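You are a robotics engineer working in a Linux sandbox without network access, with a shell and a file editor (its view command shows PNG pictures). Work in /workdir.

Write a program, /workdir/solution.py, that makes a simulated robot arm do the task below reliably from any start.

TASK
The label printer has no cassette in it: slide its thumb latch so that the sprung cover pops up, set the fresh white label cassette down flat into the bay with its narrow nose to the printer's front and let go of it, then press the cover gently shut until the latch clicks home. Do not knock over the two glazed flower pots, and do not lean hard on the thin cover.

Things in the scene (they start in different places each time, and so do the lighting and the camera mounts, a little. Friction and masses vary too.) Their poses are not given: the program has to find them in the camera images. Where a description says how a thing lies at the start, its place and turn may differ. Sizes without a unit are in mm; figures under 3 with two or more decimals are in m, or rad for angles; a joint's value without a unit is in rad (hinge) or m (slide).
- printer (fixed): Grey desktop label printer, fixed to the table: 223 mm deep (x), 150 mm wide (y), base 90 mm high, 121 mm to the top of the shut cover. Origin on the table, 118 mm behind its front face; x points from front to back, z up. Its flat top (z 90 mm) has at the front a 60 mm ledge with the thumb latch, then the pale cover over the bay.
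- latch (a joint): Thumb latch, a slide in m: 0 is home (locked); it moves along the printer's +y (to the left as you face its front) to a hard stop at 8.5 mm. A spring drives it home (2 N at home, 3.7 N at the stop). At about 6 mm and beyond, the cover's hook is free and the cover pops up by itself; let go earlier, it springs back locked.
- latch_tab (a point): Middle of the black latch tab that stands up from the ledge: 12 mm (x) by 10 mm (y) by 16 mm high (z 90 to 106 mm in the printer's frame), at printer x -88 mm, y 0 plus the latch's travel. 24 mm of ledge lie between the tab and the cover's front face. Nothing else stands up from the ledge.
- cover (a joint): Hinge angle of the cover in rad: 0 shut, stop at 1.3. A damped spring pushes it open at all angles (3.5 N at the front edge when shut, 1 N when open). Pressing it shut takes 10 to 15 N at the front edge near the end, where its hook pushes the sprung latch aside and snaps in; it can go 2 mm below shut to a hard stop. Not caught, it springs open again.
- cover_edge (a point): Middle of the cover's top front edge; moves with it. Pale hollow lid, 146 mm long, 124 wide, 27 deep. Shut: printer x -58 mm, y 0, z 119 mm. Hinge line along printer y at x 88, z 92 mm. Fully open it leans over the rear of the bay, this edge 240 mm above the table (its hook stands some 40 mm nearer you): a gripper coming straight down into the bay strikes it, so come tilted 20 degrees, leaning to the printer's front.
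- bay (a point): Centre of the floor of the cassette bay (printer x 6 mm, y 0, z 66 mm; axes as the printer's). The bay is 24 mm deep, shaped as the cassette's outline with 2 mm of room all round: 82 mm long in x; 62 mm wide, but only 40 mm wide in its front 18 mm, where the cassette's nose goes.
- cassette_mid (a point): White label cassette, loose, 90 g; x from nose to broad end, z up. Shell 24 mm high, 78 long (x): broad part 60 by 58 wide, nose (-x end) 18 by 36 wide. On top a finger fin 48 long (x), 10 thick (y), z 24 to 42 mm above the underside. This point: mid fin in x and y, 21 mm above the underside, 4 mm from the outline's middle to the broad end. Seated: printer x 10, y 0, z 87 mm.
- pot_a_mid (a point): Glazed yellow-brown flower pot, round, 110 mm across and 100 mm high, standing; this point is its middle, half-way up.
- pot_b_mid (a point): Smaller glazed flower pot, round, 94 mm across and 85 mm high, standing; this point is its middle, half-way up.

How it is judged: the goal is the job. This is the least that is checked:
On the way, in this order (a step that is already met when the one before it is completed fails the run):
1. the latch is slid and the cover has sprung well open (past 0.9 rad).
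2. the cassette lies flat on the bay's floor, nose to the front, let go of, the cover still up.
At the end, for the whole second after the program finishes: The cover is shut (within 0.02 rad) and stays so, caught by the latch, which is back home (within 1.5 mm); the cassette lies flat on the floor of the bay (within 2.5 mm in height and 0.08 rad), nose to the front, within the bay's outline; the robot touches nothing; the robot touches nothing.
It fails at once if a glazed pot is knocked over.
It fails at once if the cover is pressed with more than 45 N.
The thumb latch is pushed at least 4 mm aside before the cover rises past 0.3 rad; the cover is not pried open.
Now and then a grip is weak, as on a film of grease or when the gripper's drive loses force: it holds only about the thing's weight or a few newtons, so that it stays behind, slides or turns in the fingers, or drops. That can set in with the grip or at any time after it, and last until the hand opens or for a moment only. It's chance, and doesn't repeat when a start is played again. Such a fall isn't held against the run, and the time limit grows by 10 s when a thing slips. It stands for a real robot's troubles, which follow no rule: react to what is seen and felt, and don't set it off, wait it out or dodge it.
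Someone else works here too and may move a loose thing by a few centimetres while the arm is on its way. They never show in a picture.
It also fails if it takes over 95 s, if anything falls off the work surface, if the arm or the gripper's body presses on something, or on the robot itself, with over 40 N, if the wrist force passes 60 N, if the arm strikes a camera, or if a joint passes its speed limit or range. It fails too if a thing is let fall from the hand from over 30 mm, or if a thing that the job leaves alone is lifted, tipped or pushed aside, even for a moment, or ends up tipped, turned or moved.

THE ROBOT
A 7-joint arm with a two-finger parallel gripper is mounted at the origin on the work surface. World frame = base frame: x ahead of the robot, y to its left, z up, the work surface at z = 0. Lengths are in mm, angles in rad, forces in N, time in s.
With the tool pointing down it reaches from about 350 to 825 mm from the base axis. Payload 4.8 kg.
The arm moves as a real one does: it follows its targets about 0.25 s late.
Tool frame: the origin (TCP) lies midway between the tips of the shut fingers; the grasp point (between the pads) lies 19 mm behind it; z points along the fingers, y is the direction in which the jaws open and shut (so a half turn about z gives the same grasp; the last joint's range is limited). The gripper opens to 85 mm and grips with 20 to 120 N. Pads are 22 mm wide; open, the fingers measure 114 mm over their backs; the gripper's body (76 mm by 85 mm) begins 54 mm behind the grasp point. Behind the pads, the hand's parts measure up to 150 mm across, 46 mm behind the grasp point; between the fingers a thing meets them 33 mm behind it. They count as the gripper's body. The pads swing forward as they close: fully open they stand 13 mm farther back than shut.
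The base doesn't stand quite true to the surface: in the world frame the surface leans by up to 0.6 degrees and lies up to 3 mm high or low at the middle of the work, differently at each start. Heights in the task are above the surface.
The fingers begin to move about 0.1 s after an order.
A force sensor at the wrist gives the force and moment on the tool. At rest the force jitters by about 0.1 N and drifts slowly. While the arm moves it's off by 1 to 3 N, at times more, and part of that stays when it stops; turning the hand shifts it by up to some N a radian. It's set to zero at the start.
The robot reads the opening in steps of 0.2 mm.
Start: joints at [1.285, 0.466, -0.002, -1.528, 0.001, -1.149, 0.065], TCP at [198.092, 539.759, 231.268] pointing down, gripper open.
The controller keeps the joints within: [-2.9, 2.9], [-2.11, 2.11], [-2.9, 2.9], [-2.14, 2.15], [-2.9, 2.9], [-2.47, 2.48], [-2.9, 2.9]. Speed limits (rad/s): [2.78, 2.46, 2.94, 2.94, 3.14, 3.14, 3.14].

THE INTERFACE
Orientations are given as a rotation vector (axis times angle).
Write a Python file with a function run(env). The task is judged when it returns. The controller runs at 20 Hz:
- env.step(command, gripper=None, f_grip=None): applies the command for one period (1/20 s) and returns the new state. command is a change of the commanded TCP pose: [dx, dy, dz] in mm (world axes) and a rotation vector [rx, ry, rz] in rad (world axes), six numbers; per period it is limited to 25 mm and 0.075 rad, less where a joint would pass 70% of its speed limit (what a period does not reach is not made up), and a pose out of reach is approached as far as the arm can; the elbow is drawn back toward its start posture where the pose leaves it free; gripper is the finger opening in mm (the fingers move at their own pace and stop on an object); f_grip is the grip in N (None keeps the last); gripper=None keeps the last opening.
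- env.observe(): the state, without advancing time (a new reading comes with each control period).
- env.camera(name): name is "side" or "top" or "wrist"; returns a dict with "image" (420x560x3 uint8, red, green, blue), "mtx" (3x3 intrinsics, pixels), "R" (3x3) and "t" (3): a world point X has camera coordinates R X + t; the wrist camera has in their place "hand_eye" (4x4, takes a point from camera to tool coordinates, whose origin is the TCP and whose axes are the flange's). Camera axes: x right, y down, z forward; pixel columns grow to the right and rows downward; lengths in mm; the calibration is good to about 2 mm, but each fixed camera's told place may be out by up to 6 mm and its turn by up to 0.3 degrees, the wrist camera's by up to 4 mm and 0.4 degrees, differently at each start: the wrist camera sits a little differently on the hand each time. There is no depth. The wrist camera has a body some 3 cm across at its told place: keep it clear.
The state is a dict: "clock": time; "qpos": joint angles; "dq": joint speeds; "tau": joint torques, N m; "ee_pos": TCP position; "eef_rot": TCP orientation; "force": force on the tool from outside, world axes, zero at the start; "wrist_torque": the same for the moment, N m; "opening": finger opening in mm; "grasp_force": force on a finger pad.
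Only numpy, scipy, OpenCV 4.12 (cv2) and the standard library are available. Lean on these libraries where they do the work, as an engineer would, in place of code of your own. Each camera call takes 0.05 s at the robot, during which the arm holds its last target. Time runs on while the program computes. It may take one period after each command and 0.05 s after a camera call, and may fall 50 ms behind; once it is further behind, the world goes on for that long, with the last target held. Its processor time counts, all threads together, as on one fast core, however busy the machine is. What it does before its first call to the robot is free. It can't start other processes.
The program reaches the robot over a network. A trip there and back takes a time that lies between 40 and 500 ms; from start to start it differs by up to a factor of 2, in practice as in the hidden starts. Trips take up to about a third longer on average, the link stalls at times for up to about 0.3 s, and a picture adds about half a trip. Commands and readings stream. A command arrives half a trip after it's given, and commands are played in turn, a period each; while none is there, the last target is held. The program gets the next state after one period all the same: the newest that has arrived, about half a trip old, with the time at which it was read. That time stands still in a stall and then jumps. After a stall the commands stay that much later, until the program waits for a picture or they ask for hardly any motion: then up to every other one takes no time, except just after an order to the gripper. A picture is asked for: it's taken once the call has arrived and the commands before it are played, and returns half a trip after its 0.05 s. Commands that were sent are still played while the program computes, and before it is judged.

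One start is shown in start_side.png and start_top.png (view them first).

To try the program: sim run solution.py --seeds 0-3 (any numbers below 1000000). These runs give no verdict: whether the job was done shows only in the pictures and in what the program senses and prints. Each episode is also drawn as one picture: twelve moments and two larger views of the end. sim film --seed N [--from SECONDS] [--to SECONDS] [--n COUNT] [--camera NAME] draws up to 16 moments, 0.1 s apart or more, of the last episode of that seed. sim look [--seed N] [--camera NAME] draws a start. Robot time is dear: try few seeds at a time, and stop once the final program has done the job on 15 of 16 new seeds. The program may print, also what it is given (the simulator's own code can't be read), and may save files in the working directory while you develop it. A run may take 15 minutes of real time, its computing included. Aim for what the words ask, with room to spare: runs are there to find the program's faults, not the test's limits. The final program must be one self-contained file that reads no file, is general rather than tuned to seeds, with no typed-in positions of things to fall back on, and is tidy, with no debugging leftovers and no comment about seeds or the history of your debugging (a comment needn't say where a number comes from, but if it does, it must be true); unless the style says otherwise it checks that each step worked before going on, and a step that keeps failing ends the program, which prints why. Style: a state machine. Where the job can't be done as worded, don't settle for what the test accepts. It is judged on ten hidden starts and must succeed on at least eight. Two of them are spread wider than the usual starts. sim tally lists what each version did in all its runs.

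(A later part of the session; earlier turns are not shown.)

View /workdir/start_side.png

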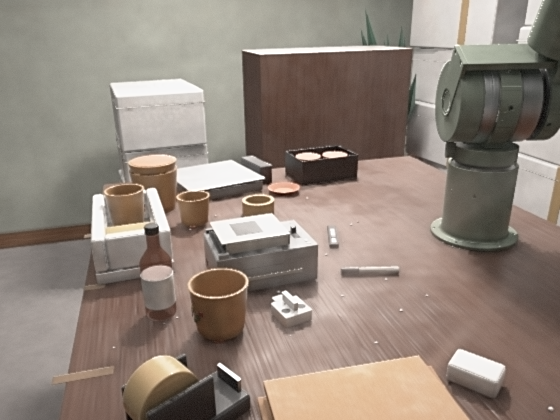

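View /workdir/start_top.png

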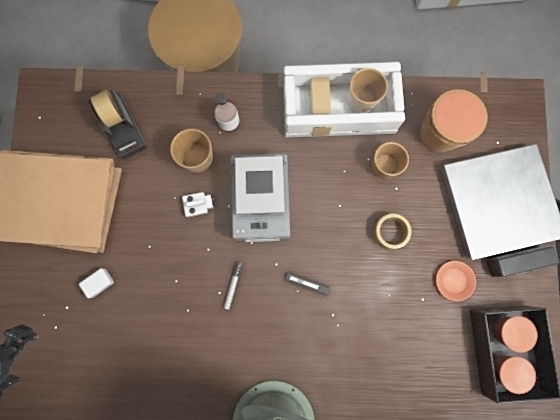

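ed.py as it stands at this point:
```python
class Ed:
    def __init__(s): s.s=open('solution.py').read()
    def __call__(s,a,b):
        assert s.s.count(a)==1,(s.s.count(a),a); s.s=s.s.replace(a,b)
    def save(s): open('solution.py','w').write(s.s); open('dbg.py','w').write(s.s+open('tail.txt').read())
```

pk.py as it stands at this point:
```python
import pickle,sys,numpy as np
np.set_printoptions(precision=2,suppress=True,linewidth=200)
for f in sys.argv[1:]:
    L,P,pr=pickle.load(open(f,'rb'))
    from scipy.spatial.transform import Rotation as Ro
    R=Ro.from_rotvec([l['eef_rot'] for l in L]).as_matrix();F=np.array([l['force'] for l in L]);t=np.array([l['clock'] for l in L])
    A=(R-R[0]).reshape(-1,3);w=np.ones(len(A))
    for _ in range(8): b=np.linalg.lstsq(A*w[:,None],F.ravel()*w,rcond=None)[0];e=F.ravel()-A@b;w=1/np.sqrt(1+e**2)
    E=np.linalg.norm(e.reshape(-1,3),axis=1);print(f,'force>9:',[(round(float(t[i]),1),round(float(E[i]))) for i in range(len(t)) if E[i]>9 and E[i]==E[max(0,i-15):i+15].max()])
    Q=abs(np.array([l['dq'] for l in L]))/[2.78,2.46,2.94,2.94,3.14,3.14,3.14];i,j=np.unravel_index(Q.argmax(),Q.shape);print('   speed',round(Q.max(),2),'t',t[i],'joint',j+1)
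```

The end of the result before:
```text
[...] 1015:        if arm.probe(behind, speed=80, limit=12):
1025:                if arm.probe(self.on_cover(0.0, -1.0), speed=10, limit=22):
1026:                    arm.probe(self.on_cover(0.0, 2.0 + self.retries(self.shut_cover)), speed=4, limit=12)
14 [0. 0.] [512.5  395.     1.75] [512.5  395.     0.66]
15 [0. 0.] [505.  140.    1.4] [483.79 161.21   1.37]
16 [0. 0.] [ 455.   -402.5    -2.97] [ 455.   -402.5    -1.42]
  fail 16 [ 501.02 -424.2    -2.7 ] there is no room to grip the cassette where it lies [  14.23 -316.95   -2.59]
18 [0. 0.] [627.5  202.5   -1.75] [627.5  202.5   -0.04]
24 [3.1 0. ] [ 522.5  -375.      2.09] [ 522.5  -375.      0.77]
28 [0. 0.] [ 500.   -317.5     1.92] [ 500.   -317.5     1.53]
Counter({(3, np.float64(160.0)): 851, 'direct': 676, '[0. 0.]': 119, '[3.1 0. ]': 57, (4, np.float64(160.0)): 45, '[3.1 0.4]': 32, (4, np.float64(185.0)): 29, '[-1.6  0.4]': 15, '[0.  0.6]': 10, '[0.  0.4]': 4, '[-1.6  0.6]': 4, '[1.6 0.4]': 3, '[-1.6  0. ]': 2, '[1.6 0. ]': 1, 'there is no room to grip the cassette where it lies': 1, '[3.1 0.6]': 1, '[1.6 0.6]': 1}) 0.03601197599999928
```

```bash
cd /workdir; python3 - <<'E'
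from ed import Ed
R=Ed()
R("for index in np.argsort(costs)[:8]:\n","for index in np.argsort(costs):\n            if len(found) > 60:\n                break\n")
R.save()
E
wc solution.py; grep -n "^def \|^class \|    def " solution.py | awk -F'[ (]+' '{printf "%s%s ",$1,($3==""?$2:$3)}'; OMP_NUM_THREADS=1 python3 t4.py | tail -1; rm d/r_*; sim run dbg.py --seeds 12,18,24 > o.txt; cat o.txt; python3 pk.py d/r_*
```

```text
 1050  5432 47027 solution.py
51:classException): 55:classException): 61:defx=0.0, 69:defframe): 75:defshift, 82:defgoal, 91:defframe, 95:defframe, 101:defframe, 105:defframe): 109:defangle): 113:defhand): 117:defhand): 123:defhand): 128:defhand): 136:defstart, 145:classnamedtuple 149:loose 154:looking 159:deftilt, 173:defcassette): 180:defstart, 188:defparts): 192:defcorners, 197:defcount): 202:defy): 207:defx0, 219:defopening): 227:defeye): 234:classView: 237:__init__ 244:project 248:sample 251:sees 265:overhead 274:defview, 284:changed 304:misfit 313:defview, 317:defview, 325:deflayers, 349:defview, 361:defview): 379:defview, 394:defprinter, 399:defopening, 412:classScene: 415:__init__ 424:clearance 436:grasp_room 444:stagings 463:plan_grasp 487:route 513:defsteps, 519:classArm: 522:__init__ 530:read 537:step 547:wait 551:speed 555:mean_force 558:set_opening 562:wait_for 569:let_go 574:path_to 587:move 598:probe 613:settle 631:look_from_above 638:look 649:classJob: 654:__init__ 666:run 681:say 684:retries 687:over_printer 690:plan_grasp 694:travel 709:search_cassette 726:reels_in_hand 731:measure_held 739:fit 758:held_askew 762:holds_well 770:cover_is_up 780:survey 796:locate_printer 823:unlatch 844:find_cassette 858:recover 871:search_from_above 883:approach 902:grasp 932:set_down 948:carry 955:loading_pose 961:depth_in_bay 964:insert 987:release 1002:on_cover 1008:shut_cover 1033:check_shut 1045:defenv): Counter({(3, np.float64(160.0)): 853, 'direct': 676, '[0. 0.]': 118, '[3.1 0. ]': 56, (4, np.float64(160.0)): 44, '[3.1 0.4]': 38, (4, np.float64(185.0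)): 29, '[-1.6  0.4]': 13, '[0.  0.6]': 10, '[0.  0.4]': 4, '[1.6 0.4]': 3, '[-1.6  0. ]': 2, '[-1.6  0.6]': 2, '[3.1 0.6]': 2, '[1.6 0. ]': 1, '[1.6 0.6]': 1}) 0.055113298999999394
seed 12: ran (52.64 s, 0.2 s of it while the program computed)
  peaks (forces smoothed over 0.04 s; joint_speed as a share of its limit): {'wrist_N': 12.84, 'joint_speed': 0.54}
  printed:
      0.0 s  survey
      0.1 s  locate_printer
            settle (0.6,) True 2.6 1.5
            fit 1.0 [473.506 137.83  161.39   -0.209   0.368   0.   ] d [0.443 0.057 0.805 0.    0.    0.   ]
            fit 1.0 [484.665 135.75    1.572  -0.225   0.     -0.   ] d [-0.484  0.664  1.572 -0.016  0.    -0.   ]
            fit 0.97 [484.722 135.742 119.993  -0.227   0.009  -0.005] d [ 0.059  0.005 -0.58  -0.002  0.009 -0.005]
      4.2 s  unlatch
            guard 7.4 True goal [-94. -25.  96.] err [0.133 0.216 0.638] maxF 0.9
            guard 8.9 True goal [-94. -15.  96.] err [-0.16   0.073  0.261] maxF 3.9
            guard 10.7 True goal [-94.   -9.5  96. ] err [-0.217 -0.085  0.289] maxF 7.8
     13.0 s  find_cassette
            fit 1.0 [ 643.396 -224.013    0.816    0.383   -0.      -0.003] d [ 1.18   0.621  0.816  0.034 -0.    -0.003]
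     15.8 s  approach
            fit 1.0 [ 644.12  -224.011    1.995    0.384    0.003   -0.004] d [ 0.671 -0.272  1.179  0.     0.003 -0.001]
     17.4 s  grasp
            guard 19.3 True goal [ 233.981 -315.131   32.032] err [0.006 0.199 0.497] maxF 1.1
            guard 20.4 True goal [ 233.944 -315.109   28.032] err [-0.065  0.331  0.086] maxF 0.4
            fit 1.0 [ 642.782 -224.257   32.674    0.381    0.      -0.005] d [ 0.136  0.017  0.74  -0.001 -0.003 -0.001]
            fit 1.0 [ 642.847 -224.23    32.629    0.381    0.003   -0.005] d [ 0.206  0.017  0.695 -0.001 -0.    -0.001]
            fit 1.0 [ 642.858 -224.157   33.687    0.381    0.003   -0.005] d [ 0.041  0.059  1.058 -0.001  0.     0.   ]
     21.8 s  carry
            fit 1.0 [465.312 138.683 132.522  -0.23    0.008  -0.005] d [ 0.035  0.017  1.381 -0.001  0.    -0.   ]
     26.9 s  insert
            fit 1.0 [487.676 134.324 117.562  -0.229   0.009  -0.008] d [ 0.044  0.009  1.447 -0.001  0.    -0.   ]
            guard 31.6 True goal [  7.794  -0.041 116.747] err [0.879 0.744 1.185] maxF 0.7
            fit 1.0 [494.811 133.587  89.246  -0.229   0.01   -0.005] d [ 0.037  0.021  1.383 -0.001  0.    -0.   ]
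            guard 35.0 True goal [ 7.794 -0.041 96.747] err [0.628 0.409 0.792] maxF 0.7
            fit 1.0 [495.036 133.498  69.186  -0.228   0.01   -0.005] d [ 0.035  0.017  1.382 -0.001  0.    -0.   ]
     35.2 s  release
            fit 0.97 [494.756 132.441  64.383  -0.227   0.011  -0.029] d [ 0.166 -0.589 -1.792  0.     0.002 -0.024]
     37.1 s  shut_cover
            guard 41.4 True goal [102.241   0.    224.485] err [-0.414  0.085 -0.104] maxF 0.8
            guard 47.1 True goal [-31.   0. 120.] err [0.432 0.241 0.683] maxF 7.5
            guard 48.7 True goal [-31.   0. 117.] err [-0.488  0.345  0.234] maxF 5.6
     50.1 s  check_shut
            fit 1.0 [485.869 133.267  -0.308  -0.228   0.01   -0.008] d [ 0.738 -1.437 -0.406 -0.001  0.001 -0.002]
     51.3 s  the cassette is loaded and the cover is shut
    corr [-0.444 -0.057 -0.805 -0.    -0.    -0.   ] qmax [1.285 0.738 0.634 2.137 0.41  1.251 1.085]
seed 18: ran (71.45 s, 0.12 s of it while the program computed)
  peaks (forces smoothed over 0.04 s; joint_speed as a share of its limit): {'wrist_N': 12.02, 'joint_speed': 0.47}; upsets: ['cassette was moved 35 mm at 14.6 s']
  printed:
      0.0 s  survey
      0.2 s  locate_printer
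            fit 1.0 [613.082  26.879 160.333  -0.316   0.368   0.   ] d [-3.151 -0.84   0.795 -0.002  0.    -0.001]
            fit 1.0 [624.778  20.884   2.527  -0.297   0.     -0.   ] d [-2.089 -2.379  2.527  0.017  0.    -0.   ]
            fit 0.92 [624.877  20.882 120.891  -0.297   0.002   0.   ] d [ 0.096  0.026 -0.636  0.     0.002  0.   ]
      4.2 s  unlatch
            guard 7.4 True goal [-94. -25.  96.] err [0.1   0.374 1.078] maxF 0.9
            guard 9.0 True goal [-94. -15.  96.] err [-0.821 -0.156 -0.019] maxF 4.7
            guard 10.8 True goal [-94.   -9.5  96. ] err [0.444 0.286 0.903] maxF 5.4
     13.0 s  find_cassette
            fit 0.98 [625.996 249.005   0.966  -1.782   0.007  -0.011] d [ 0.807  1.154  0.966 -0.037  0.007 -0.011]
     16.5 s  approach
            fit 0.99 [625.124 249.16    2.143  -1.786   0.003  -0.009] d [ 0.039 -0.898  1.167 -0.004 -0.004  0.001]
     21.0 s  grasp
            guard 22.9 True goal [-68.976 215.853  33.936] err [0.321 0.447 0.971] maxF 0.6
            guard 24.0 True goal [-68.981 215.854  29.936] err [0.187 0.418 0.688] maxF 0.6
            fit 1.0 [626.437 248.936  33.18   -1.792   0.029  -0.006] d [ 0.86  -0.182 -1.173 -0.005  0.028 -0.001]
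            fit 0.96 [626.519 249.487  32.778  -1.794   0.001  -0.006] d [ 0.304 -0.218 -1.575 -0.007  0.    -0.001]
            fit 0.0 [626.519 249.487  32.778  -1.794   0.001  -0.006] d [ 0.  0.  0. -0. -0.  0.]
     25.5 s  set_down
            fit 1.0 [584.824 197.615  29.657  -1.404   0.189  -0.001] d [ 8.982  0.1   -2.418  0.007  0.189 -0.001]
            fit 0.0 [584.824 197.615  29.657  -1.404   0.189  -0.001] d [ 0.  0.  0.  0. -0.  0.]
            guard 30.0 True goal [-95.891 163.123  47.58 ] err [-0.274  0.382  0.393] maxF 0.5
            guard 31.3 True goal [-95.897 163.123  43.58 ] err [0.187 0.412 0.745] maxF 0.5
     32.1 s  approach
            fit 1.0 [584.626 199.646   1.986  -1.421   0.006   0.   ] d [-1.874 -0.439 -0.157 -0.016  0.006  0.   ]
     37.2 s  grasp
            guard 39.1 True goal [-94.72  160.559  33.787] err [-0.002  0.203  0.61 ] maxF 0.6
            guard 40.2 True goal [-94.725 160.56   29.787] err [0.142 0.364 0.709] maxF 0.7
            fit 1.0 [586.067 200.568  31.797  -1.424   0.005   0.003] d [ 0.38   0.094 -1.039 -0.004 -0.001 -0.001]
            fit 1.0 [586.07  200.552  31.786  -1.424   0.006   0.003] d [ 0.396  0.094 -1.051 -0.004 -0.    -0.001]
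            fit 1.0 [586.023 200.47   33.749  -1.421   0.006   0.002] d [ 0.086 -0.053  1.963  0.003 -0.    -0.   ]
     41.7 s  carry
            fit 1.0 [609.549  25.482 132.808  -0.295   0.     -0.003] d [ 0.09  -0.027  2.009  0.004  0.    -0.   ]
     45.3 s  insert
            fit 1.0 [629.498  22.35  121.359  -0.289   0.002  -0.002] d [ 0.095 -0.033  2.054  0.004 -0.     0.   ]
            settle (0.6,) True 46.4 2.0
            guard 50.6 True goal [  7.604  -0.12  118.493] err [-0.972 -0.322 -0.387] maxF 0.6
            fit 1.0 [636.406  17.302  90.413  -0.292  -0.001  -0.002] d [ 0.09  -0.014  1.727  0.003  0.    -0.   ]
            guard 53.7 True goal [ 7.604 -0.12  98.493] err [-0.169 -0.129  0.124] maxF 0.8
            fit 1.0 [637.546  17.559  71.098  -0.292   0.     -0.001] d [ 0.088 -0.014  1.72   0.003  0.    -0.   ]
     53.9 s  release
            fit 0.97 [636.612  17.484  66.815  -0.291  -0.013  -0.001] d [-1.087 -0.629 -1.476  0.003 -0.014 -0.001]
     55.8 s  shut_cover
            guard 60.0 True goal [102.241  -0.    224.485] err [-0.681 -0.075  1.236] maxF 0.8
            guard 65.7 True goal [-31.   0. 120.] err [-0.743 -0.418 -0.129] maxF 6.9
            guard 67.5 True goal [-31.  -0. 117.] err [-0.807 -0.27   0.099] maxF 9.8
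     68.6 s  check_shut
            fit 1.0 [628.855  19.406   2.611  -0.296   0.002  -0.001] d [ 0.847 -1.033  0.332 -0.001  0.001 -0.   ]
     70.1 s  the cassette is loaded and the cover is shut
    corr [ 3.149  0.847 -0.796  0.002 -0.     0.001] qmax [1.285 1.14  0.799 1.918 0.524 1.46  2.141]
seed 24: ran (67.96 s, 0.12 s of it while the program computed)
  peaks (forces smoothed over 0.04 s; joint_speed as a share of its limit): {'wrist_N': 13.41, 'joint_speed': 0.55}; upsets: ['cassette was moved 35 mm at 15.2 s']
  printed:
      0.0 s  survey
      0.2 s  locate_printer
            settle (0.6,) True 2.8 1.6
            fit 1.0 [533.777  75.495 158.27    0.004   0.368  -0.001] d [ 2.218  2.832 -3.075  0.004  0.001  0.001]
            fit 1.0 [550.754  67.413  -0.294   0.006   0.      0.   ] d [ 8.254 -5.087 -0.294  0.006  0.     0.   ]
            fit 0.98 [550.825  67.416 118.128   0.007   0.011   0.005] d [ 0.072  0.002 -0.579  0.001  0.011  0.005]
      4.7 s  unlatch
            guard 7.8 True goal [-94. -25.  96.] err [-0.177 -0.383  1.734] maxF 0.8
            guard 9.5 True goal [-94. -15.  96.] err [ 0.147 -1.049  0.409] maxF 3.5
            guard 11.3 True goal [-94.   -9.5  96. ] err [ 0.158 -1.035  0.253] maxF 2.8
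     13.8 s  find_cassette
            fit 0.98 [ 500.31  -369.81    -4.839    2.033    0.009   -0.012] d [ 1.259  1.801 -4.839 -0.061  0.009 -0.012]
     16.5 s  approach
            fit 0.91 [ 500.774 -369.254   -3.437    2.035    0.002   -0.013] d [ 0.304 -0.681  1.39   0.002 -0.007 -0.001]
     18.4 s  grasp
            guard 20.3 True goal [ -50.49  -432.542   28.228] err [-0.076 -0.049  0.088] maxF 0.9
            guard 21.6 True goal [ -50.529 -432.564   24.229] err [ 0.18  -0.237  0.388] maxF 0.5
            fit 0.81 [ 498.773 -366.294   25.012    2.034    0.003   -0.013] d [ 2.801 -0.054  0.447 -0.003  0.    -0.001]
            fit 0.81 [ 498.775 -366.295   25.006    2.034    0.002   -0.013] d [ 2.799 -0.055  0.441 -0.003  0.    -0.001]
            fit 0.0 [ 498.775 -366.295   25.006    2.034    0.002   -0.013] d [ 0.  0.  0.  0. -0. -0.]
     23.4 s  set_down
            fit 0.83 [ 501.365 -366.312   27.044    1.456    0.004    0.001] d [ 0.087 -0.005 -0.312 -0.001  0.003 -0.   ]
            fit 0.83 [ 501.365 -366.327   27.009    1.456    0.001    0.001] d [ 0.073 -0.007 -0.347 -0.001  0.    -0.001]
            fit 0.0 [ 501.365 -366.327   27.009    1.456    0.001    0.001] d [ 0. -0.  0. -0. -0.  0.]
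            guard 26.8 True goal [ -49.541 -432.689   29.654] err [-0.271  0.055 -0.317] maxF 0.9
            guard 28.2 True goal [ -49.58  -432.71    25.654] err [ 0.43  -0.386  0.932] maxF 0.5
     29.3 s  approach
            fit 1.0 [ 499.765 -370.397   -3.086    1.459    0.008   -0.001] d [-3.423  0.464  0.351  0.003  0.008 -0.001]
     34.1 s  grasp
            guard 36.0 True goal [ -50.591 -437.457   32.531] err [ 0.198 -0.2    0.638] maxF 0.7
            guard 37.2 True goal [ -50.631 -437.479   28.531] err [ 0.203 -0.216  0.373] maxF 0.6
            fit 1.0 [ 500.807 -370.673   27.911    1.461    0.01    -0.006] d [ 1.006  0.129 -0.369  0.001  0.005 -0.001]
            fit 1.0 [ 500.795 -370.78    27.979    1.461    0.005   -0.007] d [ 0.899  0.129 -0.3    0.001  0.    -0.001]
            fit 1.0 [ 500.781 -370.82    29.383    1.46     0.005   -0.007] d [-0.034  0.001  1.404 -0.001  0.     0.   ]
     38.7 s  carry
            fit 1.0 [530.122  63.963 131.792   0.005   0.01    0.004] d [-0.058 -0.067  1.321  0.     0.    -0.   ]
     43.1 s  insert
            fit 1.0 [550.452  63.655 118.468   0.007   0.008   0.   ] d [-0.047 -0.064  1.462  0.     0.    -0.   ]
            guard 47.7 True goal [  7.102  -0.148 117.742] err [ 0.205 -0.151  0.501] maxF 0.5
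            fit 1.0 [558.056  64.506  90.12    0.005   0.01    0.004] d [-0.058 -0.065  1.392  0.     0.    -0.   ]
            guard 51.0 True goal [ 7.102 -0.148 97.742] err [ 0.056 -0.235  0.328] maxF 0.6
            fit 1.0 [558.16   64.554  70.025   0.005   0.01    0.004] d [-0.058 -0.065  1.424  0.     0.    -0.   ]
     51.1 s  release
            fit 0.99 [558.26   65.055  65.761   0.007   0.      0.017] d [ 0.134  0.172 -1.528  0.003 -0.009  0.011]
     53.2 s  shut_cover
            guard 57.2 True goal [102.241   0.    224.485] err [-0.226 -0.24  -0.313] maxF 0.8
            guard 62.9 True goal [-31.   0. 120.] err [ 0.505 -0.172  0.574] maxF 6.4
            guard 64.3 True goal [-31.   0. 117.] err [-0.133 -0.158  0.431] maxF 5.1
     65.4 s  check_shut
            fit 1.0 [549.268  64.348   0.987   0.      0.011   0.007] d [ 0.504 -0.855 -0.206 -0.004  0.001  0.001]
     66.6 s  the cassette is loaded and the cover is shut
    corr [-2.226 -2.821  3.079 -0.004 -0.001 -0.001] qmax [1.285 0.896 0.711 2.041 0.461 1.373 2.21 ]
seed 12 drawn, picture: /workdir/pics/film_15_12.png
seed 18 drawn, picture: /workdir/pics/film_15_18.png
seed 24 drawn, picture: /workdir/pics/film_15_24.png
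3 run
d/r_485_135.pkl force>9: [(11.5, 11), (20.7, 20), (46.1, 13)]
   speed 0.54 t 24.7833 joint 7
d/r_549_65.pkl force>9: [(12.1, 12), (61.9, 13), (64.5, 10)]
   speed 0.54 t 41.8333 joint 7
d/r_628_21.pkl force>9: [(11.4, 10), (64.5, 10), (67.5, 12)]
   speed 0.47 t 56.6417 joint 6
```

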